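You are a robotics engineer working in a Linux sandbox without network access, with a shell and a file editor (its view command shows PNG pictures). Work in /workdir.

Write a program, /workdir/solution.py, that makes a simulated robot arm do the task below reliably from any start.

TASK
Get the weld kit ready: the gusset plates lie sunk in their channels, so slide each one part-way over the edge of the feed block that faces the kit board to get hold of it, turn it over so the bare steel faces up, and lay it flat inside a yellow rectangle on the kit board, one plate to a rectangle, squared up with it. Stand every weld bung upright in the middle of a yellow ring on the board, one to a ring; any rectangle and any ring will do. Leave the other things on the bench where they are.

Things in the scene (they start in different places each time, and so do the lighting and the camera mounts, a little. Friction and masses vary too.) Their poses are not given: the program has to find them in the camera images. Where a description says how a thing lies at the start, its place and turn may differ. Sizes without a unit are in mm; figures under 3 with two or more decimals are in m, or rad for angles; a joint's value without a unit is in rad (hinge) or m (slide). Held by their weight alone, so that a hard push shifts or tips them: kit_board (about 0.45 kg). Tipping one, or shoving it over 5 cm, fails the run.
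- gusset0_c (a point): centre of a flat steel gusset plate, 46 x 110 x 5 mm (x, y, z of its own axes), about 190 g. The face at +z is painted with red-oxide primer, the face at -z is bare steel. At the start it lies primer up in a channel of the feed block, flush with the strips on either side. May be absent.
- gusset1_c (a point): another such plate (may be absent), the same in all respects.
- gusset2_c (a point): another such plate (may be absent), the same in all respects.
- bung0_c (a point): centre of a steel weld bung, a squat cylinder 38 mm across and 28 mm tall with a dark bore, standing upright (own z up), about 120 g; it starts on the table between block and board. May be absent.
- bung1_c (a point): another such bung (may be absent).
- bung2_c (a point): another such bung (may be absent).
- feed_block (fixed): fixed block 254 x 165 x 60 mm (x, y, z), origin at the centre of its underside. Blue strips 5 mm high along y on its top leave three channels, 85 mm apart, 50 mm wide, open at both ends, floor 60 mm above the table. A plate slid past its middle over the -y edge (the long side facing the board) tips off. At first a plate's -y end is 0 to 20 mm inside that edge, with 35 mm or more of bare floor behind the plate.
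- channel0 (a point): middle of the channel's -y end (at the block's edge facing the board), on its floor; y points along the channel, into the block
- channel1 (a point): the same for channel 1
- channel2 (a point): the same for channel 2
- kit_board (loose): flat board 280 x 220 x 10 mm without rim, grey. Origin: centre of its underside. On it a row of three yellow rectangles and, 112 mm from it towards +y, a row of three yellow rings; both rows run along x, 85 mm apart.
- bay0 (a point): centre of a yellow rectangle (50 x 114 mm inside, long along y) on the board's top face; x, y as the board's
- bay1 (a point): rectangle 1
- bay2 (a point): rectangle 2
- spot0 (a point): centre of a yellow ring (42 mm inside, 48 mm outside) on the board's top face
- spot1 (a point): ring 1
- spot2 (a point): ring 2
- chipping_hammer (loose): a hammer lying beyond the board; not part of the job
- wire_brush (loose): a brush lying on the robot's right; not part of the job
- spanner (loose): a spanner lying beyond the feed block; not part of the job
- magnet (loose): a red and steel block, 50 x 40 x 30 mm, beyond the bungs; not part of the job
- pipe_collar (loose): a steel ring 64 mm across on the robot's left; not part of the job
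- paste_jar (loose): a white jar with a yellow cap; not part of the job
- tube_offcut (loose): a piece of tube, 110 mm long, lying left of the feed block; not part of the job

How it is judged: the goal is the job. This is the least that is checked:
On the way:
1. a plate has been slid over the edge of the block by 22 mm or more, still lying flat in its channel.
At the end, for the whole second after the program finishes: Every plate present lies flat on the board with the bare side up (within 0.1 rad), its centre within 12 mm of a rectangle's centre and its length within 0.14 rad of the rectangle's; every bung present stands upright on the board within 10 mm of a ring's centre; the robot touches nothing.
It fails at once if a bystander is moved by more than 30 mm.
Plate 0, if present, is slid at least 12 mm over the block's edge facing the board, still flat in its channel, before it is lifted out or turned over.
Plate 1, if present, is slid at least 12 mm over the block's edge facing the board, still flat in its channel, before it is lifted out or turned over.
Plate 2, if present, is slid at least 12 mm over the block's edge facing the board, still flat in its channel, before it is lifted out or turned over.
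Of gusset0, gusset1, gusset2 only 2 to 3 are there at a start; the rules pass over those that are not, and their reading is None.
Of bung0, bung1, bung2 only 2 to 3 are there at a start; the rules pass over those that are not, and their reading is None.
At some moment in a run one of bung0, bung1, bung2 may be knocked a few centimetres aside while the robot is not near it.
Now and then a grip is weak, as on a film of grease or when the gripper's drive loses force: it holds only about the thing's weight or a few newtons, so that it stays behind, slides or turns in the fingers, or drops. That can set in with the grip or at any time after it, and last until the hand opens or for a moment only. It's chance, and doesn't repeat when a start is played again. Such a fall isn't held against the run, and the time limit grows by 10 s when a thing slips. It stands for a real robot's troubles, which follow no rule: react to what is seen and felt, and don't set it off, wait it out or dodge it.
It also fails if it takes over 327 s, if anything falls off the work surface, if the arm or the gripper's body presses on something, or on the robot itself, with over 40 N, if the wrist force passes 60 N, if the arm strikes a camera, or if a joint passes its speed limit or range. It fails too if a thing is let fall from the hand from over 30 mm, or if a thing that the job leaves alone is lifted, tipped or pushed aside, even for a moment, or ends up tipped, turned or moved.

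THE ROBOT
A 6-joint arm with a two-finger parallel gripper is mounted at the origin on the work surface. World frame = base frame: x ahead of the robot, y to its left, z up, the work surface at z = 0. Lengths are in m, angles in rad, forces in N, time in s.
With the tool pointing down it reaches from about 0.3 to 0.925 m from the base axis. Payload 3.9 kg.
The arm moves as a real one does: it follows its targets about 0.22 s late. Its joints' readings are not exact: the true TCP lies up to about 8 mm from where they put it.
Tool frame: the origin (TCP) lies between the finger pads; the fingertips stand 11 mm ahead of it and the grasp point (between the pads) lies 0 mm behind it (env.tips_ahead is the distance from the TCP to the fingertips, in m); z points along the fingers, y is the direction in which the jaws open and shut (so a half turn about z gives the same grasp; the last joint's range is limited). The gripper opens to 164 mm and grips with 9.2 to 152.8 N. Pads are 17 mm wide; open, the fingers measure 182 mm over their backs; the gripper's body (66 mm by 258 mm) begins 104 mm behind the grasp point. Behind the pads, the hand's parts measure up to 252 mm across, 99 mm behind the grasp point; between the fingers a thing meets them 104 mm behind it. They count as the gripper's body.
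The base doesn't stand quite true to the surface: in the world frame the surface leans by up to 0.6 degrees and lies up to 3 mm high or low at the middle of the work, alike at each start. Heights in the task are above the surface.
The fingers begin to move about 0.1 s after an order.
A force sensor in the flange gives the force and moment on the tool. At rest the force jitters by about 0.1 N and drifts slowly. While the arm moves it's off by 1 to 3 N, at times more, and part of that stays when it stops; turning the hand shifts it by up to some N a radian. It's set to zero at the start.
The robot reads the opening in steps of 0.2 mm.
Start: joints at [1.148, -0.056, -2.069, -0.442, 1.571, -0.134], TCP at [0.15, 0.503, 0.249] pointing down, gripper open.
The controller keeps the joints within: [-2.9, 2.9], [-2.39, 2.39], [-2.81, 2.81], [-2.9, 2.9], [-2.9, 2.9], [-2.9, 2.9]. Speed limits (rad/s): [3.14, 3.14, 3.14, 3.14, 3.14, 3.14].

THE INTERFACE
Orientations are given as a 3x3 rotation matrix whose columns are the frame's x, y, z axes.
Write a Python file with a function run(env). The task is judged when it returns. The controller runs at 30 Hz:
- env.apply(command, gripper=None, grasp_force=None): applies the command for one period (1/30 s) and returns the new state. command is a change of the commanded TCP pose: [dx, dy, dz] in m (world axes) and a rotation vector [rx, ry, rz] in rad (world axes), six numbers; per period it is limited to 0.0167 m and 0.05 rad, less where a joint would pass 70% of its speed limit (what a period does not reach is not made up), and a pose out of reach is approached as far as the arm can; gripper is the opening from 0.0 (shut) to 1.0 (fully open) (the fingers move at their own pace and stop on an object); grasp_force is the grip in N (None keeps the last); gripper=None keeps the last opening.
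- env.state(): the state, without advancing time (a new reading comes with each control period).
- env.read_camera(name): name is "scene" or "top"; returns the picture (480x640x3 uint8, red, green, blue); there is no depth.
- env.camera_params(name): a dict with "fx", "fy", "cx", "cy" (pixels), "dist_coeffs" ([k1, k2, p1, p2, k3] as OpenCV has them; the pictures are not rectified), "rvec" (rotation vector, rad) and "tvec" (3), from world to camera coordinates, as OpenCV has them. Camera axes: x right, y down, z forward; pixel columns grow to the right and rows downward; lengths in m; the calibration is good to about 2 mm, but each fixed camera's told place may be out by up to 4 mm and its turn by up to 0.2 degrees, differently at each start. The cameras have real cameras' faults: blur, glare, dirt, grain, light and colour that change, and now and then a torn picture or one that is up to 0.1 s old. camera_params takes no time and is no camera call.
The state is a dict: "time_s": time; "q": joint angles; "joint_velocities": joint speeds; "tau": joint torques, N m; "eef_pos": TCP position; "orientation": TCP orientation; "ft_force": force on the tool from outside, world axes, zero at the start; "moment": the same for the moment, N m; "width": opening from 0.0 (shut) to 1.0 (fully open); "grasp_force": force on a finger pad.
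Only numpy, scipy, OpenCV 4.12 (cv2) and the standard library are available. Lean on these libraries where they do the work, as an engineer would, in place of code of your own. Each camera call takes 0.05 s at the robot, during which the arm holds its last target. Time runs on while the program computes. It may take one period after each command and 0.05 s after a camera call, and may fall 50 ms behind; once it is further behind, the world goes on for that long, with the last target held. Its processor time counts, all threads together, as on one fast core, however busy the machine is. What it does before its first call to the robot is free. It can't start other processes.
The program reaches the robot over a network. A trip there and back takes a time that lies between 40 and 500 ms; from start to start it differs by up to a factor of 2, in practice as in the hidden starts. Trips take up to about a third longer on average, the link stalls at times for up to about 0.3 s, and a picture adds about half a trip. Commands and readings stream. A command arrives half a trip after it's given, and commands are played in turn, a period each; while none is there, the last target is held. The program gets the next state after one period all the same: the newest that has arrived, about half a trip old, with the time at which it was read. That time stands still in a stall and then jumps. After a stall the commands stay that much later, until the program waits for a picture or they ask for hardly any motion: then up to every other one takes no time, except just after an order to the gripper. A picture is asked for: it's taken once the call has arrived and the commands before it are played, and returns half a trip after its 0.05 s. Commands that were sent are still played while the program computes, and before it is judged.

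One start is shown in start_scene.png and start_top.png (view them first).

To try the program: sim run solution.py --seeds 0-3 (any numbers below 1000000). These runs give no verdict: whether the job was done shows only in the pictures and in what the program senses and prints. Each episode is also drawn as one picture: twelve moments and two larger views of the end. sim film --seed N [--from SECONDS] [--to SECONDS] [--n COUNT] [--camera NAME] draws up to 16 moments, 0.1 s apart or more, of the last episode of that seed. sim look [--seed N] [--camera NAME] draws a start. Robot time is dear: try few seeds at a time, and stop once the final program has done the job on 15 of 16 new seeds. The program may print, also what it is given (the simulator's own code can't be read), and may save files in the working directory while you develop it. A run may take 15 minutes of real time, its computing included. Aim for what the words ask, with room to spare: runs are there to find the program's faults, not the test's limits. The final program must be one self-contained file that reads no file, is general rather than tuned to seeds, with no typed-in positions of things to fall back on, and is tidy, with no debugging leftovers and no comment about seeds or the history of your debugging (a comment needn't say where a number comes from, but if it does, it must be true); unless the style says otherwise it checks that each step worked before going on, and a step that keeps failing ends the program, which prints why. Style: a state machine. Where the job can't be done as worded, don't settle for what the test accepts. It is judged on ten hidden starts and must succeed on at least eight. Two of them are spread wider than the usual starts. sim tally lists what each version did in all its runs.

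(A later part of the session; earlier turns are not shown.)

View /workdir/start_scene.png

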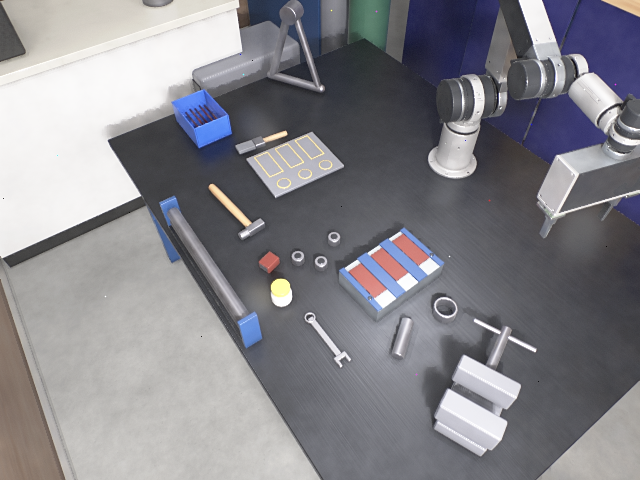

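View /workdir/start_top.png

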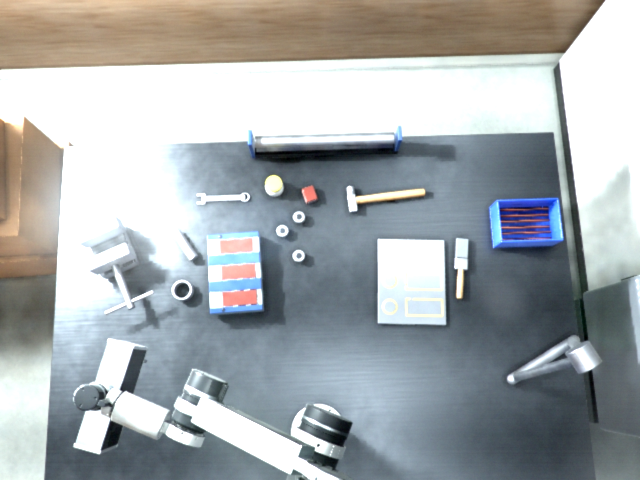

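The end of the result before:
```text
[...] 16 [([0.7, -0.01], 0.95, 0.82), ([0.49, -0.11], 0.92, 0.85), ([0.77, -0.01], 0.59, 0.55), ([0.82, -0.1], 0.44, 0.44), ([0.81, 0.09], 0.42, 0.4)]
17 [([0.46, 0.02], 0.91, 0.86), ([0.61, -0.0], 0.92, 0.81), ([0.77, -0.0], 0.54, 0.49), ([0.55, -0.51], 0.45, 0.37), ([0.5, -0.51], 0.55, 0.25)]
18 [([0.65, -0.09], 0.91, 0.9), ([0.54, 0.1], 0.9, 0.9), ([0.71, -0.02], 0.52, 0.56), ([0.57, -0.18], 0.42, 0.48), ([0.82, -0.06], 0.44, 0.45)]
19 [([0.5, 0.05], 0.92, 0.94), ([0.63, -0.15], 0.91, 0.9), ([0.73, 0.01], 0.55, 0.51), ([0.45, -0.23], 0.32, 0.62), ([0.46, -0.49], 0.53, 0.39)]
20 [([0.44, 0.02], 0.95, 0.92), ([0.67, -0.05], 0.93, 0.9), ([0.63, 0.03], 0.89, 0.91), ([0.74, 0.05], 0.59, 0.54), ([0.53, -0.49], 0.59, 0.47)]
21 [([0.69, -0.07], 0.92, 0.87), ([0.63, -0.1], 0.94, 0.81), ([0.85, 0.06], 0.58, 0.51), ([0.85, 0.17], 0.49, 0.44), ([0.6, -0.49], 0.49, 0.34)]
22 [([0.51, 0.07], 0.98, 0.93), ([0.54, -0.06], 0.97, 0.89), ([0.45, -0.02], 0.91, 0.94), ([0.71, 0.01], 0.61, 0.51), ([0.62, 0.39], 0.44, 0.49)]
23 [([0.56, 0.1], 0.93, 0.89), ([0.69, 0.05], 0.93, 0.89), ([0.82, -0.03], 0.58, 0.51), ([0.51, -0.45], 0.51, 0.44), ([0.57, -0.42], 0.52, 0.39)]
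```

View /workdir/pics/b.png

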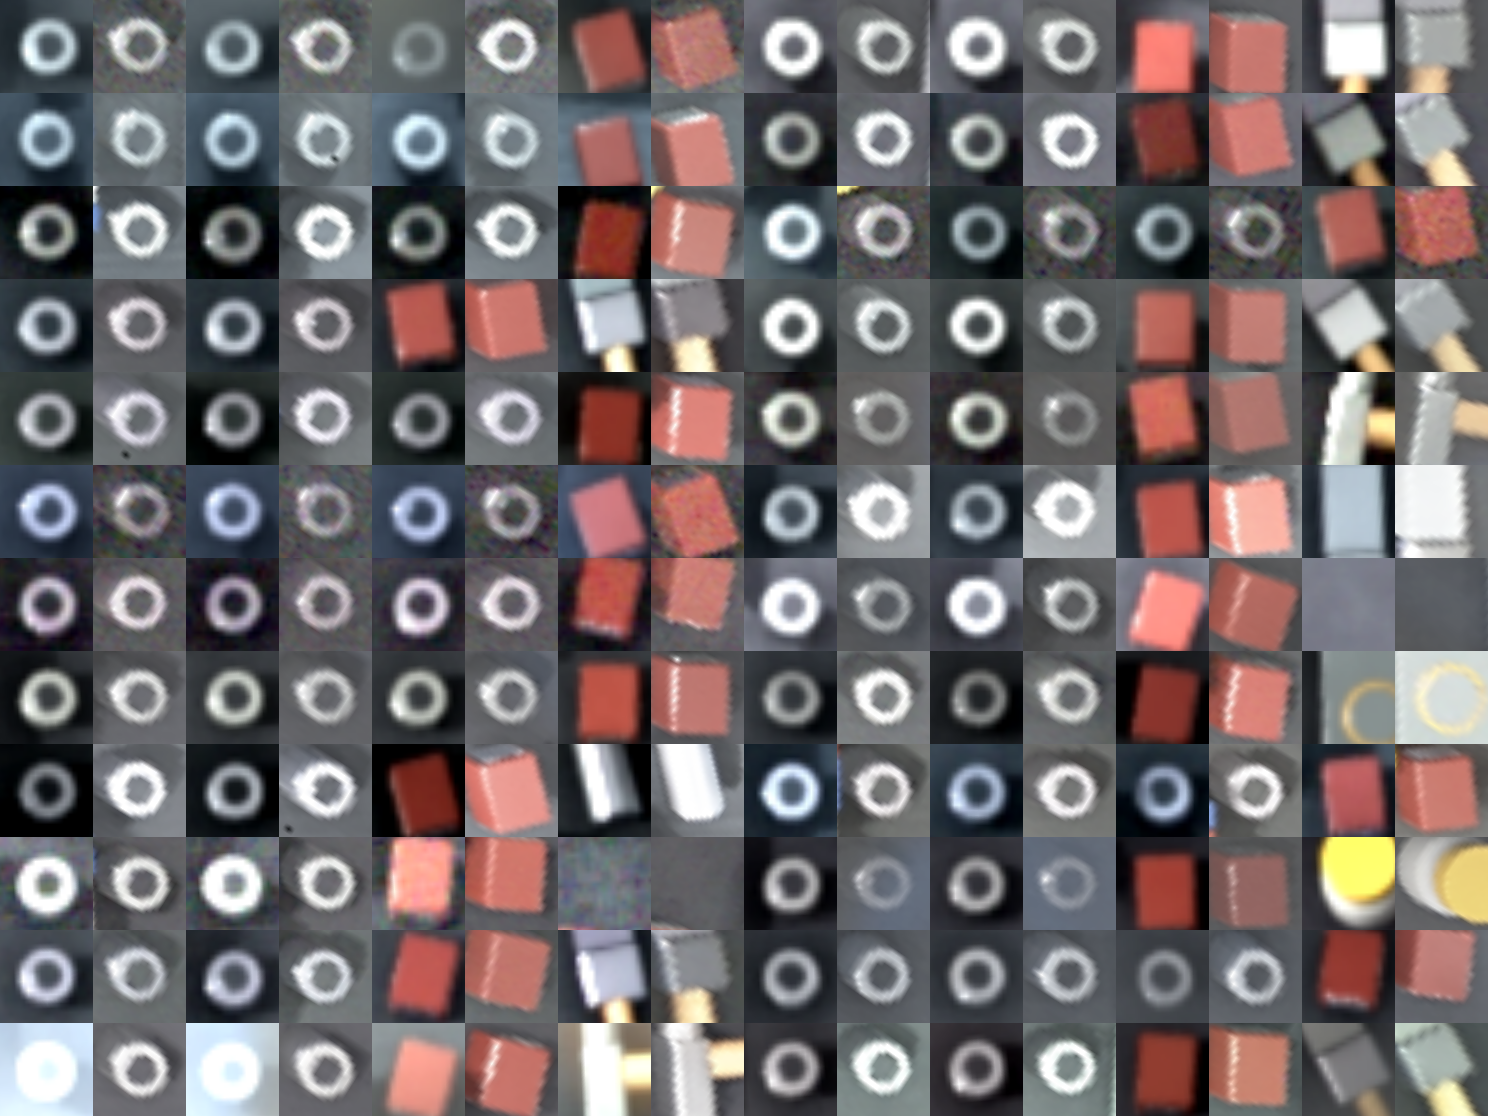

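```bash
cd /workdir; mkdir -p logs; cat > src/d_arm.py <<'E'
DT = 1 / 30
OPENING = 0.164
UP = np.array([0.0, 0.0, 1.0])

def hand(yaw, lean=0.0):
    down = np.array([[0.0, 1, 0], [1, 0, 0], [0, 0, -1]])
    return Rotation.from_euler("xz", [lean, yaw]) * Rotation.from_matrix(down)

class Arm:
    def __init__(self, env):
        self.env = env
        self.state = env.state()
        self.pos = np.array(self.state["eef_pos"])
        self.rot = Rotation.from_matrix(self.state["orientation"])
    def step(self, pos=None, rot=None, **grip):
        pos = self.pos if pos is None else pos
        rot = self.rot if rot is None else rot
        self.state = self.env.apply(np.r_[pos - self.pos, (rot * self.rot.inv()).as_rotvec()], **grip)
        self.pos, self.rot = np.array(pos), rot
    def wait(self,t):
        for _ in range(round(t/DT)): self.step()
    def move(self,pos,rot=None,speed=0.25):
        p0,r0=self.pos,self.rot
        rot=r0 if rot is None else rot
        d=np.array(pos)-p0; w=(rot*r0.inv()).as_rotvec()
        T=max(np.linalg.norm(d)/speed*1.5,np.linalg.norm(w)/0.9*1.5,np.sqrt(6*np.linalg.norm(d)/1.0),0.1)
        n=int(np.ceil(T/DT))
        for i in range(1,n+1):
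            s=i/n;s=s*s*(3-2*s)
            self.step(p0+s*d,Rotation.from_rotvec(s*w)*r0)
    def grip(self,w,f):
        self.step(gripper=w/OPENING,grasp_force=f)
    def touch(self,d,dist,speed=0.006,thr=3):
        self.wait(0.8); f0=self.state['ft_force'].copy()
        for i in range(int(dist/speed/DT)):
            self.step(self.pos+d*speed*DT)
            if -(self.state['ft_force']-f0)@d>thr:
                p=self.state['eef_pos'].copy(); print('touch',self.state['time_s'],p,self.pos)
                self.wait(0.8)
                print('   ',self.state['eef_pos'],self.state['ft_force']-f0)
                self.move(p-d*0.002);return p
E
cat > rec.py <<'E'

import pickle as _pk, traceback as _tb
class _Rec:
    def __init__(s,env): s.e=env; s.S=[]; s.I=[]; s.tips_ahead=env.tips_ahead
    def apply(s,c,gripper=None,grasp_force=None):
        st=s.e.apply(c,gripper=gripper,grasp_force=grasp_force); s.S.append((np.array(c),gripper,grasp_force,st)); return st
    def state(s): return s.e.state()
    def camera_params(s,n): return s.e.camera_params(n)
    def read_camera(s,n):
        im=s.e.read_camera(n); s.I.append((n,len(s.S),s.e.state()['time_s'],im)); return im
_run=run
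def run(env):
    np.set_printoptions(precision=4,suppress=True,linewidth=200)
    r=_Rec(env); cam={n:env.camera_params(n) for n in('top','scene')}
    tag='%.5f'%cam['top']['tvec'][0]; print('TAG',tag)
    try: _run(r)
    except Exception: print(_tb.format_exc())
    finally: _pk.dump({'cam':cam,'S':r.S,'I':r.I},open('logs/t%s.pkl'%tag,'wb'))
E
cat > go.sh <<'E'
#!/bin/bash
# usage: go.sh file seeds
cat $1 rec.py > dev.py
sim run dev.py --seeds $2 > last.txt; cat last.txt >> all.txt
awk '/^seed/{s=$2;sub(":","",s)} /TAG/{print s,$2}' last.txt | while read s t; do mv logs/t$t.pkl logs/$s.pkl; done
grep -v TAG last.txt
E
chmod +x go.sh
cat > e1.py <<'E'
def run(env):
    N=('top','scene')
    cams=[Camera(env.camera_params(n)) for n in N]
    look=lambda:[c.develop([env.read_camera(n) for _ in range(3)]) for c,n in zip(cams,N)]
    pics=look()
    B,K=align_cameras(cams,find_block(cams,pics),find_board(cams,pics))
    a=Arm(env); a.grip(0,40)
    P=lambda x,y,z,F=None:np.r_[to_bench(B if F is None else F,(x,y)),z]
    ex=np.r_[turn(B[2])[:,0],0];ey=np.r_[turn(B[2])[:,1],0]
    a.move(P(-.153,0,.12),hand(B[2])); a.move(P(-.153,0,.058))
    p=a.touch(ex,.04); dx=to_local(B,p[:2])[0]+.009+.127
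    a.move(P(-.153,0,.10)); a.move(P(-.0425,.108,.10));a.move(P(-.0425,.108,.058))
    p=a.touch(-ey,.04); dy=to_local(B,p[:2])[1]-.0085-.0825
    print('off',dx,dy)
    off=turn(B[2])@[dx,dy]; B[:2]+=off;K[:2]+=off
    a.move(P(-.0425,.108,.10)); a.move(P(0,.070,.10));a.move(P(0,.070,.085))
    p=a.touch(-UP,.04); z=p[2]+.001; zf=p[2]-.011
    a.move(P(0,.070,z)); a.move(P(0,-.0825-.038+.110+.0085,z),speed=.05);a.wait(.6)
    a.move(a.pos+ey*.004);a.move(a.pos+UP*.04);a.grip(.07,40)
    yg=-.0825-.038+.012
    al=.55;be=.6
    a.move(P(0,yg-.02,.11),hand(B[2],al))
    g=P(0,yg,zf+.0025)-hand(B[2],al).apply([0,0,.004])
    a.move(g,speed=.08);a.wait(.6);a.grip(0,60);a.wait(1.5);print(a.state)
    a.move(a.pos+UP*.07,speed=.1);a.wait(.8);print(a.state)
    L=.098
    T=lambda y,z:P(0,y,z+zf-.05+.0025,K)-hand(K[2],-be).apply([0,0,.004])
    ye=BAY_Y+.043
    a.move(T(ye-1.15*L,L+.012),hand(K[2],-be));a.wait(1);print(a.state);look()
    for th in np.linspace(np.pi/2,.09,150):
        a.step(T(ye-1.15*L*(1-np.cos(th)),L*np.sin(th)+.012*max(0,th-1.2)/.37),**({'grasp_force':15} if th<1.2 else {}))
    a.wait(1);print(a.state);look()
    a.touch(-UP,.02,thr=6)
    a.grip(.06,15);a.wait(1);a.move(a.pos+UP*.08);a.move([.3,.35,.25],hand(0));a.wait(1);look()
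E
cat src/a_head.py src/b_cam.py src/d_arm.py e1.py > x.py; ./go.sh x.py 2
```

```text
seed 2: stopped at 24.51 s: the force at the wrist passed 60 N (24.51 s, 0.23 s of it while the program computed)
  peaks (forces smoothed over 0.04 s; joint_speed as a share of its limit): {'wrist_N': 60.33, 'joint_speed': 0.2}
  printed:
    touch 8.8833 [0.4299 0.2119 0.0585] [0.4323 0.2112 0.058 ]
        [0.4301 0.2121 0.0579] [-30.6626  -6.5669  29.3651]
    touch 17.1 [0.5324 0.2863 0.0587] [0.532  0.2831 0.058 ]
        [0.5322 0.2862 0.0591] [ 10.3255  14.5778 -13.2361]
    off -0.0010327138848605921 -0.0063976455635902235
    touch 24.15 [0.5717 0.2617 0.0653] [0.5715 0.2613 0.0622]
seed 2 drawn, picture: /workdir/pics/film_25_2.png
1 run
```

```bash
cd /workdir; cat > lg.py <<'E'
import pickle,numpy as np,sys
np.set_printoptions(precision=2,suppress=True,linewidth=200,floatmode='fixed')
def load(s):
    d=pickle.load(open('logs/%s.pkl'%s,'rb'));S=d['S']
    for k in S[0][3]: d[k]=np.array([x[3][k] for x in S])
    d['cmd']=d['eef_pos'][0]+np.cumsum([x[0][:3] for x in S],0)
    return d
if __name__=='__main__':
    d=load(sys.argv[1]);a,b=map(float,sys.argv[2:4]);st=int(sys.argv[4]) if len(sys.argv)>4 else 1
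    for i in np.where((d['time_s']>=a)&(d['time_s']<=b))[0][::st]:
        print('%.2f'%d['time_s'][i],d['cmd'][i]*1e3,d['eef_pos'][i]*1e3,d['ft_force'][i],d['moment'][i],'%.1f %.1f'%(d['width'][i]*164,d['grasp_force'][i]))
E
python3 lg.py 2 7.6 10.2 2; echo; python3 lg.py 2 20.4 23.6 6;  python3 lg.py 2 23.6 25; python3 -c "import matplotlib"
```

```text
7.60 [424.76 211.94  58.00] [422.52 212.57  58.61] [-0.67  0.14  0.31] [0.01 0.01 0.00] 0.5 0.0
7.68 [425.16 211.90  58.00] [423.02 212.53  58.61] [-0.57 -0.71 -0.22] [ 0.01  0.01 -0.00] 0.5 0.0
7.75 [425.56 211.86  58.00] [423.42 212.48  58.61] [-0.56 -0.12 -0.78] [ 0.02  0.02 -0.00] 0.5 0.0
7.82 [425.95 211.82  58.00] [423.82 212.45  58.61] [-0.57  0.15 -0.29] [0.02 0.03 0.01] 0.5 0.0
7.88 [426.35 211.79  58.00] [424.21 212.41  58.61] [-0.70 -0.55 -0.46] [ 0.02  0.02 -0.03] 0.5 0.0
7.94 [426.75 211.75  58.00] [424.56 212.37  58.61] [-0.28 -0.51 -0.34] [ 0.01  0.02 -0.00] 0.5 0.0
8.01 [427.15 211.71  58.00] [424.96 212.33  58.61] [-0.03 -0.33  0.18] [ 0.03  0.02 -0.01] 0.5 0.0
8.08 [427.55 211.67  58.00] [425.41 212.29  58.61] [-0.32  0.27  0.49] [0.01 0.00 0.00] 0.5 0.0
8.14 [427.94 211.63  58.00] [425.76 212.25  58.61] [-0.34  0.06  0.43] [0.00 0.01 0.00] 0.5 0.0
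8.22 [428.34 211.59  58.00] [426.20 212.21  58.61] [-0.36 -0.16  0.06] [0.00 0.02 0.01] 0.5 0.0
8.28 [428.74 211.55  58.00] [426.60 212.17  58.61] [-0.41 -0.13  0.09] [-0.00  0.02 -0.01] 0.5 0.0
8.34 [429.14 211.51  58.00] [426.95 212.13  58.61] [-0.46 -0.10 -0.09] [ 0.02  0.01 -0.01] 0.5 0.0
8.42 [429.54 211.47  58.00] [427.40 212.09  58.61] [ 0.12 -0.29 -0.16] [ 0.02  0.01 -0.02] 0.5 0.0
8.47 [429.93 211.43  58.00] [427.75 212.06  58.61] [ 0.69 -0.48  0.07] [ 0.01  0.02 -0.00] 0.5 0.0
8.54 [430.33 211.39  58.00] [428.15 212.01  58.61] [ 0.26 -0.28 -0.21] [ 0.01  0.02 -0.01] 0.5 0.0
8.62 [430.73 211.35  58.00] [428.59 211.97  58.61] [-0.28 -0.88 -0.51] [ 0.02  0.02 -0.01] 0.5 0.0
8.67 [431.13 211.31  58.00] [428.89 211.94  58.61] [ 0.17 -0.63 -0.05] [ 0.02  0.01 -0.02] 0.5 0.0
8.75 [431.53 211.27  58.00] [429.39 211.89  58.61] [ 0.08 -0.65 -0.70] [ 0.01  0.01 -0.00] 0.5 0.0
8.82 [431.92 211.23  58.00] [429.79 211.85  58.61] [ 0.54 -1.11 -0.35] [ 0.01  0.04 -0.01] 0.5 0.0
8.88 [432.32 211.19  58.00] [429.94 211.86  58.52] [-7.13 -1.91  7.54] [-0.31  1.91 -0.04] 0.4 3.9
8.94 [432.32 211.19  58.00] [430.00 211.87  58.47] [-13.55  -3.51  15.15] [-0.77  3.57 -0.06] 0.4 7.3
9.01 [432.32 211.19  58.00] [430.00 211.92  58.33] [-14.81  -2.99  14.66] [-0.67  3.83 -0.05] 0.4 7.8
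9.08 [432.32 211.19  58.00] [430.03 211.98  58.17] [-19.85  -3.78  19.46] [-0.94  5.16 -0.06] 0.4 10.5
9.14 [432.32 211.19  58.00] [430.05 212.02  58.06] [-23.28  -5.01  22.83] [-1.13  6.05 -0.07] 0.4 12.3
9.22 [432.32 211.19  58.00] [430.07 212.07  57.96] [-26.40  -5.45  25.42] [-1.27  6.76 -0.08] 0.4 13.7
9.28 [432.32 211.19  58.00] [430.08 212.09  57.91] [-27.68  -6.12  26.84] [-1.34  7.15 -0.08] 0.4 14.5
9.34 [432.32 211.19  58.00] [430.09 212.09  57.89] [-29.31  -6.21  28.72] [-1.45  7.50 -0.08] 0.4 15.2
9.42 [432.32 211.19  58.00] [430.09 212.10  57.88] [-30.45  -6.69  29.47] [-1.53  7.69 -0.10] 0.4 15.6
9.47 [432.32 211.19  58.00] [430.09 212.09  57.88] [-30.38  -6.65  29.94] [-1.52  7.79 -0.11] 0.4 15.8
9.55 [432.32 211.19  58.00] [430.09 212.10  57.88] [-30.90  -6.51  30.32] [-1.58  7.84 -0.10] 0.4 15.9
9.60 [432.32 211.19  58.00] [430.09 212.09  57.88] [-30.78  -6.87  30.30] [-1.56  7.87 -0.10] 0.4 16.0
9.62 [432.32 211.19  58.00] [430.10 212.09  57.88] [-30.84  -6.72  30.23] [-1.58  7.85 -0.10] 0.4 16.0
9.75 [430.78 211.50  58.18] [430.09 212.10  57.88] [-31.00  -6.82  30.81] [-1.59  7.91 -0.07] 0.4 16.0
9.82 [428.41 211.96  58.46] [430.10 212.10  57.88] [-31.16  -6.57  30.09] [-1.58  7.90 -0.09] 0.4 16.0
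9.88 [427.80 212.06  58.98] [430.09 212.10  57.88] [-31.04  -7.12  30.29] [-1.57  7.89 -0.08] 0.4 16.0
9.95 [426.67 212.14  62.35] [430.10 212.10  57.88] [-31.06  -6.53  30.34] [-1.59  7.91 -0.10] 0.4 16.0
10.01 [424.72 212.28  68.14] [430.10 212.10  57.88] [-30.98  -6.84  30.48] [-1.57  7.88 -0.09] 0.4 16.0
10.08 [422.28 212.44  75.39] [430.02 212.09  57.96] [-18.55  -4.25  16.72] [-0.91  4.81 -0.07] 0.4 9.7
10.14 [419.68 212.62  83.13] [429.85 212.07  58.12] [-2.01 -0.64 -2.02] [ 0.02  0.66 -0.02] 0.4 1.2

20.42 [571.52 261.29  84.60] [571.75 261.75  85.82] [-0.49 -0.37 -0.43] [ 0.01  0.01 -0.01] 0.5 0.0
20.62 [571.52 261.29  83.40] [571.72 261.70  85.68] [-0.19 -0.31 -0.54] [ 0.02  0.01 -0.02] 0.5 0.0
20.81 [571.52 261.29  82.20] [571.71 261.69  85.06] [-0.44 -0.39 -0.40] [ 0.02  0.02 -0.02] 0.5 0.0
21.02 [571.52 261.29  81.00] [571.68 261.67  83.90] [0.33 0.58 0.09] [ 0.00  0.02 -0.01] 0.5 0.0
21.22 [571.52 261.29  79.80] [571.68 261.67  82.72] [-0.34  0.78  0.12] [ 0.00  0.01 -0.01] 0.5 0.0
21.42 [571.52 261.29  78.60] [571.68 261.67  81.53] [ 0.52  0.48 -0.29] [ 0.00  0.03 -0.00] 0.5 0.0
21.61 [571.52 261.29  77.40] [571.69 261.67  80.38] [-0.00 -0.14 -0.11] [0.01 0.02 0.00] 0.5 0.0
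21.81 [571.52 261.29  76.20] [571.69 261.68  79.18] [ 0.18 -0.20  0.07] [0.01 0.03 0.00] 0.5 0.0
22.02 [571.52 261.29  75.00] [571.69 261.67  77.93] [ 0.80 -1.65  0.10] [ 0.03  0.02 -0.03] 0.5 0.0
22.22 [571.52 261.29  73.80] [571.68 261.68  76.73] [ 0.92 -0.03  0.45] [0.01 0.03 0.01] 0.5 0.0
22.40 [571.52 261.29  72.60] [571.68 261.67  75.63] [ 0.39 -0.84  0.48] [ 0.03  0.02 -0.00] 0.5 0.0
22.62 [571.52 261.29  71.40] [571.68 261.67  74.33] [ 0.11 -1.35 -0.03] [ 0.02  0.02 -0.02] 0.5 0.0
22.81 [571.52 261.29  70.20] [571.68 261.68  73.18] [ 0.08 -0.57  0.31] [ 0.03  0.01 -0.00] 0.5 0.0
23.01 [571.52 261.29  69.00] [571.68 261.67  71.98] [-0.21 -0.13  0.52] [-0.00 -0.01 -0.00] 0.5 0.0
23.22 [571.52 261.29  67.80] [571.68 261.67  70.73] [ 0.05 -0.06  0.91] [0.01 0.01 0.00] 0.5 0.0
23.41 [571.52 261.29  66.60] [571.68 261.67  69.58] [-0.25  0.21  0.64] [ 0.02 -0.00 -0.01] 0.5 0.0
23.62 [571.52 261.29  65.40] [571.68 261.67  68.33] [-0.02 -0.22  0.89] [ 0.01 -0.01  0.00] 0.5 0.0
23.65 [571.52 261.29  65.20] [571.68 261.67  68.13] [0.09 0.10 0.70] [ 0.01 -0.01 -0.00] 0.5 0.0
23.68 [571.52 261.29  65.00] [571.68 261.67  67.93] [-0.03 -0.15  0.85] [ 0.01 -0.00  0.00] 0.5 0.0
23.71 [571.52 261.29  64.80] [571.68 261.67  67.78] [-0.56 -0.19  0.54] [ 0.01  0.01 -0.00] 0.5 0.0
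23.75 [571.52 261.29  64.60] [571.68 261.67  67.53] [ 0.04 -0.24  1.07] [-0.00  0.02 -0.01] 0.5 0.0
23.77 [571.52 261.29  64.40] [571.68 261.67  67.38] [-0.21 -0.21  0.97] [ 0.01  0.00 -0.00] 0.5 0.0
23.82 [571.52 261.29  64.20] [571.68 261.67  67.13] [-0.45 -0.65  1.17] [ 0.02 -0.01 -0.02] 0.5 0.0
23.85 [571.52 261.29  64.00] [571.68 261.67  66.93] [-0.14 -1.00  1.20] [ 0.02  0.01 -0.00] 0.5 0.0
23.87 [571.52 261.29  63.80] [571.68 261.67  66.83] [ 0.15 -0.66  1.34] [ 0.01 -0.01 -0.00] 0.5 0.0
23.92 [571.52 261.29  63.60] [571.68 261.67  66.53] [-0.39 -0.58  1.49] [-0.00 -0.00 -0.01] 0.5 0.0
23.94 [571.52 261.29  63.40] [571.68 261.67  66.38] [-0.20 -0.68  1.17] [ 0.01  0.00 -0.01] 0.5 0.0
23.98 [571.52 261.29  63.20] [571.68 261.67  66.18] [-0.19 -0.26  0.92] [ 0.00 -0.01 -0.01] 0.5 0.0
24.02 [571.52 261.29  63.00] [571.68 261.67  65.93] [ 0.19 -0.05  0.90] [-0.00 -0.00  0.01] 0.5 0.0
24.04 [571.52 261.29  62.80] [571.68 261.68  65.78] [-0.26 -0.04  0.81] [-0.01  0.01  0.01] 0.5 0.0
24.07 [571.52 261.29  62.60] [571.68 261.67  65.58] [ 0.30 -0.16  1.17] [ 0.01 -0.00  0.01] 0.5 0.0
24.10 [571.52 261.29  62.40] [571.68 261.67  65.43] [ 0.28 -0.20  0.96] [ 0.00  0.01 -0.01] 0.5 0.0
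24.15 [571.52 261.29  62.20] [571.73 261.69  65.27] [-6.92 -2.60 11.47] [-0.73  2.06  0.02] 0.5 5.4
24.18 [571.52 261.29  62.20] [571.74 261.70  65.25] [-9.18 -3.57 14.91] [-1.01  2.82  0.04] 0.5 7.0
24.21 [571.52 261.29  62.20] [571.76 261.70  65.23] [-12.79  -4.68  19.21] [-1.33  3.69  0.04] 0.5 9.1
24.24 [571.52 261.29  62.20] [571.77 261.70  65.21] [-15.77  -5.70  23.52] [-1.64  4.59  0.05] 0.5 11.2
24.24 [571.52 261.29  62.20] [571.77 261.70  65.21] [-15.77  -5.70  23.52] [-1.64  4.59  0.05] 0.5 11.2
24.32 [571.52 261.29  62.20] [571.81 261.72  65.17] [-22.94  -8.91  32.65] [-2.37  6.54  0.06] 0.5 15.9
24.35 [571.52 261.29  62.20] [571.83 261.72  65.15] [-26.28 -10.33  37.47] [-2.70  7.43  0.07] 0.5 18.0
24.38 [571.52 261.29  62.20] [571.84 261.73  65.13] [-29.30 -11.20  41.48] [-3.02  8.31  0.08] 0.5 20.1
24.42 [571.52 261.29  62.20] [571.85 261.73  65.12] [-32.01 -12.47  44.87] [-3.28  9.03  0.06] 0.5 21.8
Traceback (most recent call last):
  File "<string>", line 1, in <module>
    import matplotlib
ModuleNotFoundError: No module named 'matplotlib'
```

```bash
cd /workdir; python3 - <<'E'
s=open('src/d_arm.py').read()
s=s[:s.index('    def touch')]+'''    def touch(self,d,dist,speed=0.005,thr=3.5):
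        self.wait(0.8); f0=self.state['ft_force'].copy(); self.pos=self.state['eef_pos'].copy();p0=self.pos
        while (self.pos-p0)@d<dist:
            lead=(self.pos-self.state['eef_pos'])@d
            self.step(self.pos+d*np.clip(0.0012-lead,0,speed*DT))
            if -(self.state['ft_force']-f0)@d>thr:
                p=self.state['eef_pos'].copy(); print('touch',self.state['time_s'],p,self.pos)
                self.step(p-d*0.002);return p
'''
open('src/d_arm.py','w').write(s)
s=open('e1.py').read()
s=s.replace("    a.move(P(-.0425,.108,.10)); a.move(P(0,.070,.10));a.move(P(0,.070,.085))","    a.move(P(-.0425,.108,.10)); a.move(P(0,0,.1,K));a.move(P(0,0,.033,K));zb=a.touch(-UP,.04)[2]-.011;a.move(P(0,0,.1,K));a.move(P(0,.070,.10));a.move(P(0,.070,zb+.066))").replace("z+zf-.05+.0025","z+zb+.0025").replace("np.pi/2,.09,150","np.pi/2,.125,150").replace("{'grasp_force':15} if th<1.2","{'grasp_force':12} if th<1.5")
open('e1.py','w').write(s)
E
cat src/a_head.py src/b_cam.py src/d_arm.py e1.py > x.py; ./go.sh x.py 2 | grep -v "^  *\["
```

```text
seed 2: ran (77.56 s, 0.39 s of it while the program computed)
  peaks (forces smoothed over 0.04 s; joint_speed as a share of its limit): {'wrist_N': 30.63, 'joint_speed': 0.26}
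  printed:
    touch 12.4667 [0.4299 0.2118 0.0585] [0.4311 0.2118 0.0589]
    touch 24.0333 [0.5322 0.2863 0.0579] [0.5322 0.2851 0.058 ]
    off -0.0010541105788421379 -0.0064083458497302265
    touch 34.6 [ 0.4396 -0.2873  0.0169] [ 0.4396 -0.2873  0.016 ]
    touch 41.9167 [0.5714 0.2614 0.0653] [0.5714 0.2614 0.0641]
    {'time_s': 49.6, 'q': array([-0.2624,  0.4265, -2.3045, -1.0607,  2.1141, -1.7619]), 'joint_velocities': array([ 0.0006, -0.0001, -0.    ,  0.0007,  0.0005, -0.0001]), 'tau': array([  2.8918, -34.3589,  14.392 ,  -8.2871,   1.849 ,   0.2716]), 'eef_pos': array([0.5536, 0.0816, 0.0598]), 'orientation': array([[ 0.0841,  0.9951,  0.052 ],
    {'time_s': 51.45, 'q': array([-0.2624,  0.2393, -2.2471, -0.8159,  2.1141, -1.7619]), 'joint_velocities': array([ 0.0003, -0.0008,  0.0004,  0.001 , -0.0007,  0.    ]), 'tau': array([  3.0278, -40.7047,  26.5047,  -6.9568,   1.7735,   0.2728]), 'eef_pos': array([0.5535, 0.0816, 0.1296]), 'orientation': array([[ 0.0843,  0.9951,  0.0518],
    {'time_s': 55.4333, 'q': array([-0.614 ,  0.5051, -2.4079, -1.6482,  1.0478, -2.1343]), 'joint_velocities': array([-0.0004, -0.0003, -0.0003, -0.0011, -0.0006, -0.0001]), 'tau': array([ -2.6908, -35.9337,  13.0278,  -9.6041,  -1.924 ,  -0.2598]), 'eef_pos': array([ 0.4252, -0.3936,  0.1213]), 'orientation': array([[ 0.1096,  0.9912, -0.0745],
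    {'time_s': 63.1667, 'q': array([-0.3988,  0.7575, -2.4914, -1.8557,  0.996 , -1.8892]), 'joint_velocities': array([ 0.0004, -0.    , -0.0005, -0.0008,  0.0004, -0.    ]), 'tau': array([  2.9953, -37.6483,   8.6911,  -9.025 ,  -1.9809,   0.2862]), 'eef_pos': array([ 0.44  , -0.2828,  0.0235]), 'orientation': array([[ 0.1096,  0.9912, -0.0745],
    touch 67.5417 [ 0.4402 -0.2831  0.0196] [ 0.44   -0.2828  0.0184]
seed 2 drawn, picture: /workdir/pics/film_26_2.png
1 run
```

```bash
cd /workdir; python3 lg.py 2 6 8 3; echo; python3 lg.py 2 41.7 70 8; sim film --seed 2 --from 46 --to 70 --n 12
```

View /workdir/pics/film_26_2.png

```text
6.00 [414.84 212.93  58.00] [414.23 213.43  58.70] [-0.06 -0.05  0.74] [ 0.00  0.01 -0.00] 0.5 0.0
6.09 [415.15 212.90  58.00] [414.22 213.42  58.66] [-0.37  0.24  0.86] [0.02 0.01 0.00] 0.5 0.0
6.19 [415.15 212.90  58.00] [414.19 213.34  58.55] [-0.32  0.06  1.09] [0.01 0.01 0.00] 0.5 0.0
6.30 [415.15 212.90  58.00] [414.16 213.17  58.32] [ 0.84 -0.58  0.38] [ 0.01  0.00 -0.00] 0.5 0.0
6.39 [415.16 212.90  58.00] [414.32 213.10  58.25] [ 0.36 -0.45  0.06] [0.02 0.01 0.00] 0.5 0.0
6.49 [415.57 212.86  58.00] [414.83 213.19  58.46] [-0.16 -0.49  0.54] [ 0.01  0.01 -0.00] 0.5 0.0
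6.60 [415.96 212.82  58.00] [415.07 213.23  58.53] [-0.73 -0.83  0.01] [0.02 0.01 0.00] 0.5 0.0
6.69 [416.10 212.80  58.00] [415.21 213.25  58.56] [-0.46 -0.51  0.03] [ 0.01  0.00 -0.01] 0.5 0.0
6.79 [416.25 212.79  58.00] [415.46 213.25  58.58] [ 0.20 -0.16 -0.14] [ 0.02  0.03 -0.00] 0.5 0.0
6.89 [416.64 212.75  58.00] [415.79 213.23  58.60] [ 0.56 -0.25  0.53] [0.01 0.01 0.01] 0.5 0.0
6.98 [416.90 212.72  58.00] [416.02 213.21  58.61] [ 0.09 -0.22  0.32] [-0.00  0.02 -0.01] 0.5 0.0
7.10 [417.11 212.70  58.00] [416.27 213.19  58.61] [-0.48 -0.34  0.22] [0.01 0.02 0.00] 0.5 0.0
7.18 [417.38 212.68  58.00] [416.50 213.17  58.61] [-0.62 -0.17  0.70] [0.01 0.01 0.01] 0.5 0.0
7.28 [417.59 212.65  58.00] [416.78 213.15  58.61] [-1.01 -0.26  0.53] [0.00 0.03 0.00] 0.5 0.0
7.40 [417.92 212.62  58.00] [417.07 213.12  58.61] [-0.79  0.15  0.41] [0.00 0.01 0.01] 0.5 0.0
7.48 [418.17 212.60  58.00] [417.28 213.10  58.61] [-0.67  0.35  0.02] [ 0.01  0.01 -0.00] 0.5 0.0
7.60 [418.39 212.58  58.00] [417.57 213.06  58.61] [-0.80  0.18  0.39] [0.01 0.01 0.00] 0.5 0.0
7.70 [418.66 212.55  58.00] [417.84 213.04  58.61] [-0.54  0.27 -0.28] [ 0.00  0.02 -0.01] 0.5 0.0
7.79 [418.94 212.52  58.00] [418.08 213.02  58.61] [-0.73  0.27 -0.16] [ 0.01  0.01 -0.01] 0.5 0.0
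7.90 [419.17 212.50  58.00] [418.35 212.99  58.61] [-1.07 -0.14 -0.50] [ 0.01  0.01 -0.02] 0.5 0.0
7.99 [419.42 212.47  58.00] [418.59 212.97  58.61] [-0.72 -0.19 -0.12] [ 0.01  0.02 -0.00] 0.5 0.0

41.73 [571.16 261.01  63.88] [571.33 261.39  66.01] [-0.06 -0.26  0.05] [ 0.00  0.03 -0.02] 0.5 0.0
42.00 [571.11 260.97  66.00] [571.38 261.41  65.26] [-9.59 -3.26 12.42] [-0.88  2.56  0.02] 0.5 6.2
42.24 [571.03 259.16  65.26] [571.39 261.42  65.24] [-13.97  -5.34  18.04] [-1.43  3.81  0.01] 0.5 9.1
42.52 [570.36 252.34  65.26] [571.25 261.28  65.37] [0.04 1.14 1.48] [ 0.34 -0.05 -0.02] 0.5 0.6
42.80 [569.31 241.81  65.26] [570.42 256.00  65.39] [-0.46  1.28  0.21] [ 0.14 -0.01 -0.01] 0.5 0.2
43.05 [568.06 229.18  65.26] [569.89 247.38  65.66] [0.60 0.04 0.24] [ 0.02  0.01 -0.01] 0.5 0.0
43.33 [566.75 216.04  65.26] [568.83 235.50  65.83] [-0.01  0.79 -0.09] [0.09 0.01 0.01] 0.5 0.1
43.60 [565.56 204.01  65.26] [567.53 222.23  65.86] [ 0.11  0.60 -0.01] [0.07 0.01 0.01] 0.5 0.1
43.80 [564.63 194.69  65.26] [566.60 212.71  65.88] [0.91 0.91 0.20] [0.08 0.00 0.01] 0.5 0.1
44.13 [564.14 189.67  65.26] [565.44 200.94  65.90] [ 0.50 -0.15 -0.50] [ 0.08  0.03 -0.01] 0.5 0.1
44.40 [564.09 189.23  65.26] [564.84 195.39  65.89] [-0.64  0.56  0.06] [ 0.09  0.00 -0.00] 0.5 0.1
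44.67 [564.09 189.23  65.26] [564.38 190.74  65.87] [ 0.06  1.34 -0.19] [0.05 0.02 0.01] 0.5 0.1
44.92 [564.35 191.81  65.26] [564.27 189.78  65.87] [-0.35  0.63  0.61] [0.09 0.02 0.01] 0.5 0.2
45.19 [564.49 193.21  79.34] [564.19 189.88  65.86] [-0.18 -0.15  0.10] [-0.03  0.01  0.01] 0.5 0.0
45.47 [564.49 193.21 104.75] [564.08 192.69  71.86] [-0.79  0.29 -2.02] [ 0.03  0.02 -0.01] 0.5 0.0
45.73 [562.97 177.87 105.69] [565.11 193.64  96.17] [ 0.57 -0.52 -0.25] [ 0.00  0.04 -0.01] 0.5 0.0
45.99 [558.04 128.28 107.10] [564.91 192.21 105.21] [0.64 1.19 0.42] [ 0.19 -0.01 -0.01] 16.6 0.0
46.26 [553.12  78.68 108.51] [561.96 164.00 106.17] [-0.55  0.53 -0.42] [-0.16  0.02  0.01] 56.0 0.0
46.53 [551.62  63.57 108.31] [557.07 112.41 107.19] [-0.72 -1.09 -1.30] [-0.85  0.08 -0.00] 69.9 0.0
46.80 [552.05  67.97  96.04] [553.11  73.66 108.70] [-0.67 -3.13 -0.17] [-1.33  0.13  0.01] 70.1 0.0
47.07 [552.74  74.90  76.69] [552.24  66.43 105.64] [ 0.02 -0.14 -0.28] [-1.24  0.15  0.02] 70.1 0.0
47.33 [553.28  80.30  61.59] [552.64  70.27  90.38] [ 0.18 -1.35 -0.06] [-1.25  0.14 -0.02] 70.1 0.0
47.60 [553.36  81.17  59.17] [553.14  76.96  72.17] [-0.50 -0.54  0.04] [-1.25  0.12  0.00] 70.1 0.0
47.86 [553.36  81.17  59.17] [553.41  80.79  61.83] [-0.21  0.54 -0.23] [-1.24  0.15  0.01] 70.1 0.0
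48.13 [553.36  81.17  59.17] [553.60  81.46  60.07] [ 0.74 -0.07 -0.30] [-1.25  0.15  0.00] 70.1 0.0
48.40 [553.36  81.17  59.17] [553.57  81.53  59.85] [ 1.11 -0.13 -0.03] [-1.26  0.13  0.02] 65.9 0.0
48.67 [553.36  81.17  59.17] [553.55  81.55  59.82] [ 0.72 -0.66  0.31] [-1.23  0.16  0.05] 45.0 60.0
48.92 [553.36  81.17  59.17] [553.55  81.55  59.82] [ 0.68 -0.30  0.42] [-1.23  0.16  0.05] 45.0 60.0
49.19 [553.36  81.17  59.17] [553.56  81.57  59.80] [ 0.89 -0.43  0.80] [-1.22  0.10  0.01] 45.0 60.0
49.47 [553.36  81.17  59.17] [553.55  81.57  59.80] [ 1.23 -0.57  0.64] [-1.19  0.11 -0.01] 45.0 60.0
49.73 [553.36  81.17  62.18] [553.56  81.56  59.80] [ 1.14 -0.47  0.66] [-1.21  0.11 -0.00] 45.0 60.0
50.00 [553.36  81.17  81.32] [553.12  81.68  60.13] [ 1.08 -0.77 -1.55] [-1.47  0.14 -0.02] 45.0 60.0
50.27 [553.36  81.17 107.02] [552.91  81.73  72.65] [-0.37 -0.29 -2.19] [-1.55  0.16  0.00] 45.0 60.0
50.53 [553.36  81.17 126.16] [553.57  81.55  96.28] [-0.38 -0.21 -2.04] [-1.52  0.17  0.01] 45.0 60.0
50.80 [553.36  81.17 129.17] [553.66  81.53 118.66] [-0.33  0.63 -1.36] [-1.49  0.17  0.02] 45.0 60.0
51.07 [553.36  81.17 129.17] [553.54  81.56 128.31] [-0.26  0.17 -1.60] [-1.51  0.17  0.01] 45.0 60.0
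51.33 [553.36  81.17 129.17] [553.46  81.58 129.51] [-0.30  0.50 -2.31] [-1.51  0.17  0.01] 45.0 60.0
51.60 [552.61  78.37 129.12] [553.51  81.57 129.73] [ 0.09  0.29 -2.29] [-1.52  0.18  0.01] 45.0 60.0
51.87 [546.99  57.58 128.74] [553.22  81.07 129.81] [ 0.09  1.10 -2.23] [-1.47  0.17  0.00] 45.0 60.0
52.13 [536.83  19.96 128.07] [550.12  67.88 129.79] [ 2.23  0.07 -0.87] [-1.40  0.16  0.01] 45.0 60.0
52.40 [523.25 -30.34 127.16] [542.31  37.20 129.30] [-1.29  0.60 -2.28] [-1.22  0.15  0.00] 45.0 60.0
52.66 [507.35 -89.19 126.10] [530.86  -5.81 128.42] [-0.95  0.26 -2.92] [-0.96  0.11  0.01] 45.0 60.0
52.93 [ 490.27 -152.43  124.97] [515.28 -62.21 126.93] [ 0.52 -1.29 -1.08] [-0.59  0.06  0.02] 45.0 60.0
53.20 [ 473.12 -215.93  123.83] [ 498.91 -123.57  125.96] [-1.18  0.55 -0.91] [-0.18  0.06  0.01] 45.0 60.0
53.47 [ 457.02 -275.55  122.75] [ 482.20 -187.21  125.28] [ 0.20  0.06 -1.61] [ 0.25 -0.01  0.01] 45.0 60.0
53.73 [ 443.08 -327.15  121.83] [ 465.84 -248.80  124.17] [ 2.33  1.13 -1.71] [ 0.66 -0.04  0.01] 45.0 60.0
53.99 [ 432.43 -366.58  121.12] [ 451.45 -302.61  123.31] [-0.71 -0.85 -1.23] [ 1.00 -0.09 -0.01] 45.0 60.0
54.27 [ 426.18 -389.71  120.70] [ 438.72 -349.18  122.66] [-1.25 -0.77 -1.98] [ 1.28 -0.14 -0.00] 45.0 60.0
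54.52 [ 425.02 -394.04  120.62] [ 430.25 -378.87  122.23] [-0.91  0.84 -2.24] [ 1.45 -0.14 -0.01] 45.0 60.0
54.80 [ 425.02 -394.04  120.62] [ 425.94 -391.69  121.57] [-0.68  0.59 -1.39] [ 1.56 -0.19  0.00] 45.0 60.0
55.04 [ 425.02 -394.04  120.62] [ 425.35 -393.36  121.36] [-0.01  0.64 -1.67] [ 1.58 -0.19 -0.00] 45.0 60.0
55.32 [ 425.02 -394.04  120.62] [ 425.24 -393.61  121.27] [-0.57  0.44 -1.33] [ 1.60 -0.20 -0.01] 45.0 60.0
57.33 [ 425.60 -389.70  119.32] [ 425.20 -393.66  121.25] [-0.35  0.38 -1.20] [ 1.60 -0.17 -0.01] 45.0 60.0
57.60 [ 426.75 -381.06  116.21] [ 425.07 -392.28  120.74] [-0.16  0.17 -1.84] [ 1.56 -0.16  0.01] 45.0 60.0
57.87 [ 427.90 -372.49  112.51] [ 426.31 -384.46  118.15] [-0.37  0.16 -0.58] [ 1.60 -0.21 -0.01] 45.7 12.0
58.13 [ 429.03 -364.06  108.24] [ 427.58 -375.92  114.77] [ 0.04  1.13 -1.93] [ 1.59 -0.17  0.01] 45.7 12.0
58.40 [ 430.13 -355.81  103.40] [ 428.56 -368.65  111.42] [ 0.28  0.28 -1.18] [ 1.59 -0.18 -0.01] 45.7 12.0
58.67 [ 431.21 -347.78   99.83] [ 429.59 -360.85  107.20] [ 0.28  1.30 -1.21] [ 1.59 -0.19  0.00] 45.7 12.0
58.93 [ 432.24 -340.04   96.41] [ 430.67 -352.72  102.71] [-0.17  0.15 -1.79] [ 1.60 -0.20 -0.02] 45.7 12.0
59.20 [ 433.24 -332.62   92.48] [ 431.90 -345.33  100.10] [-0.44  0.00  2.56] [ 0.90 -0.06  0.01] 45.7 12.0
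59.47 [ 434.18 -325.56   88.05] [ 432.80 -337.26   95.85] [ 0.58 -1.04  1.83] [ 1.05 -0.08 -0.01] 45.7 12.0
59.73 [ 435.07 -318.93   83.16] [ 433.72 -329.84   91.56] [-0.07 -0.85  1.68] [ 1.10 -0.13  0.01] 45.7 12.0
60.00 [ 435.90 -312.74   77.83] [ 434.65 -322.91   86.95] [-0.25 -0.17  1.20] [ 1.17 -0.13 -0.01] 45.7 12.0
60.27 [ 436.66 -307.05   72.10] [ 435.51 -316.43   81.92] [-0.22 -1.53  0.27] [ 1.22 -0.12 -0.02] 45.7 12.0
60.52 [ 437.35 -301.87   66.00] [ 436.30 -310.60   76.64] [-0.10  0.04  0.84] [ 1.26 -0.15 -0.00] 45.7 12.0
60.78 [ 437.97 -297.26   59.56] [ 437.02 -305.23   71.00] [ 0.40 -1.33  0.35] [ 1.29 -0.15 -0.01] 45.7 12.0
61.05 [ 438.51 -293.22   52.83] [ 437.70 -300.23   64.82] [-0.71 -0.95 -0.02] [ 1.33 -0.16 -0.03] 45.7 12.0
61.33 [ 438.97 -289.80   45.84] [ 438.31 -295.64   58.10] [ 0.63 -0.47  0.78] [ 1.34 -0.17 -0.02] 45.7 12.0
61.60 [ 439.34 -287.00   38.64] [ 438.85 -291.69   51.08] [-0.46 -0.61  0.66] [ 1.35 -0.19 -0.02] 45.7 12.0
61.87 [ 439.63 -284.84   31.28] [ 439.24 -288.46   44.01] [0.01 0.39 1.21] [ 1.37 -0.18  0.01] 45.7 12.0
62.13 [ 439.83 -283.34   23.78] [ 439.14 -285.68   36.55] [0.21 0.23 0.45] [ 1.38 -0.19  0.01] 45.7 12.0
62.40 [ 439.85 -283.20   22.84] [ 439.56 -283.83   29.23] [ 0.82 -0.38 -0.09] [ 1.39 -0.15 -0.01] 45.7 12.0
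62.65 [ 439.85 -283.20   22.84] [ 439.88 -282.95   24.33] [-0.81 -0.57  0.78] [ 1.41 -0.18 -0.02] 45.7 12.0
62.93 [ 439.85 -283.20   22.84] [ 440.00 -282.84   23.56] [-0.16 -0.59  0.41] [ 1.40 -0.14 -0.01] 45.7 12.0
64.94 [ 439.85 -283.20   22.84] [ 440.01 -282.83   23.46] [ 0.17 -0.29  0.48] [ 1.40 -0.16 -0.01] 45.7 12.0
65.21 [ 439.85 -283.20   22.84] [ 440.02 -282.83   23.46] [ 0.17 -0.37  0.71] [ 1.40 -0.15 -0.02] 45.7 12.0
65.48 [ 439.85 -283.20   22.84] [ 440.02 -282.83   23.46] [-0.23 -0.32  0.35] [ 1.39 -0.14 -0.01] 45.7 12.0
65.75 [ 439.85 -283.20   22.67] [ 440.02 -282.83   23.46] [ 0.11 -0.35  0.39] [ 1.40 -0.15 -0.00] 45.7 12.0
66.01 [ 439.85 -283.20   21.64] [ 440.01 -282.83   23.43] [ 0.18 -0.58  0.78] [ 1.37 -0.16 -0.01] 45.7 12.0
66.28 [ 439.85 -283.20   20.89] [ 440.02 -282.83   22.59] [ 0.51 -0.12  0.05] [ 1.36 -0.17  0.00] 45.7 12.0
66.55 [ 439.85 -283.20   20.18] [ 440.02 -282.83   21.90] [ 0.23 -0.52  1.04] [ 1.37 -0.18 -0.01] 45.7 12.0
66.81 [ 439.85 -283.20   19.39] [ 440.01 -282.83   21.14] [-0.01 -0.09  0.14] [ 1.37 -0.18 -0.01] 45.7 12.0
67.08 [ 439.85 -283.20   18.64] [ 440.01 -282.83   20.36] [-0.09  0.06  0.08] [ 1.37 -0.18 -0.01] 45.7 12.0
67.35 [ 439.85 -283.20   18.07] [ 440.07 -282.91   19.83] [-0.50  1.68  3.51] [ 1.18  0.19 -0.13] 45.7 13.5
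67.62 [ 439.99 -283.46   21.01] [ 440.20 -283.16   19.59] [-1.03  2.04  7.48] [ 0.89  0.42 -0.25] 45.7 15.1
67.88 [ 439.99 -283.46   21.01] [ 440.32 -283.28   19.89] [2.64 0.86 2.22] [ 1.08 -0.49  0.26] 46.3 1.3
68.14 [ 439.99 -283.46   21.01] [ 440.67 -283.04   21.28] [0.27 0.35 0.14] [ 1.38 -0.16 -0.00] 59.8 0.0
68.42 [ 439.99 -283.46   21.01] [ 440.47 -282.89   21.62] [ 0.14  0.16 -0.24] [ 1.39 -0.17  0.01] 60.0 0.0
68.68 [ 439.99 -283.46   23.05] [ 440.25 -283.01   21.64] [0.37 0.23 0.06] [ 1.39 -0.17  0.01] 60.0 0.0
68.95 [ 439.99 -283.46   58.16] [ 440.10 -283.02   22.18] [ 0.62 -0.06 -0.75] [ 1.43 -0.16 -0.02] 60.0 0.0
69.22 [ 439.99 -283.46   96.58] [ 440.34 -283.14   42.70] [-0.38  1.19 -0.70] [ 1.43 -0.18 -0.00] 60.0 0.0
69.48 [ 439.28 -280.26  101.77] [ 440.54 -283.23   81.32] [-0.31 -0.05  0.29] [ 1.34 -0.17 -0.01] 60.0 0.0
69.74 [ 435.41 -262.78  105.86] [ 439.23 -282.30   99.10] [-0.26 -0.48  0.56] [ 1.36 -0.14 -0.01] 60.0 0.0
picture: /workdir/pics/part_0_2.png
```

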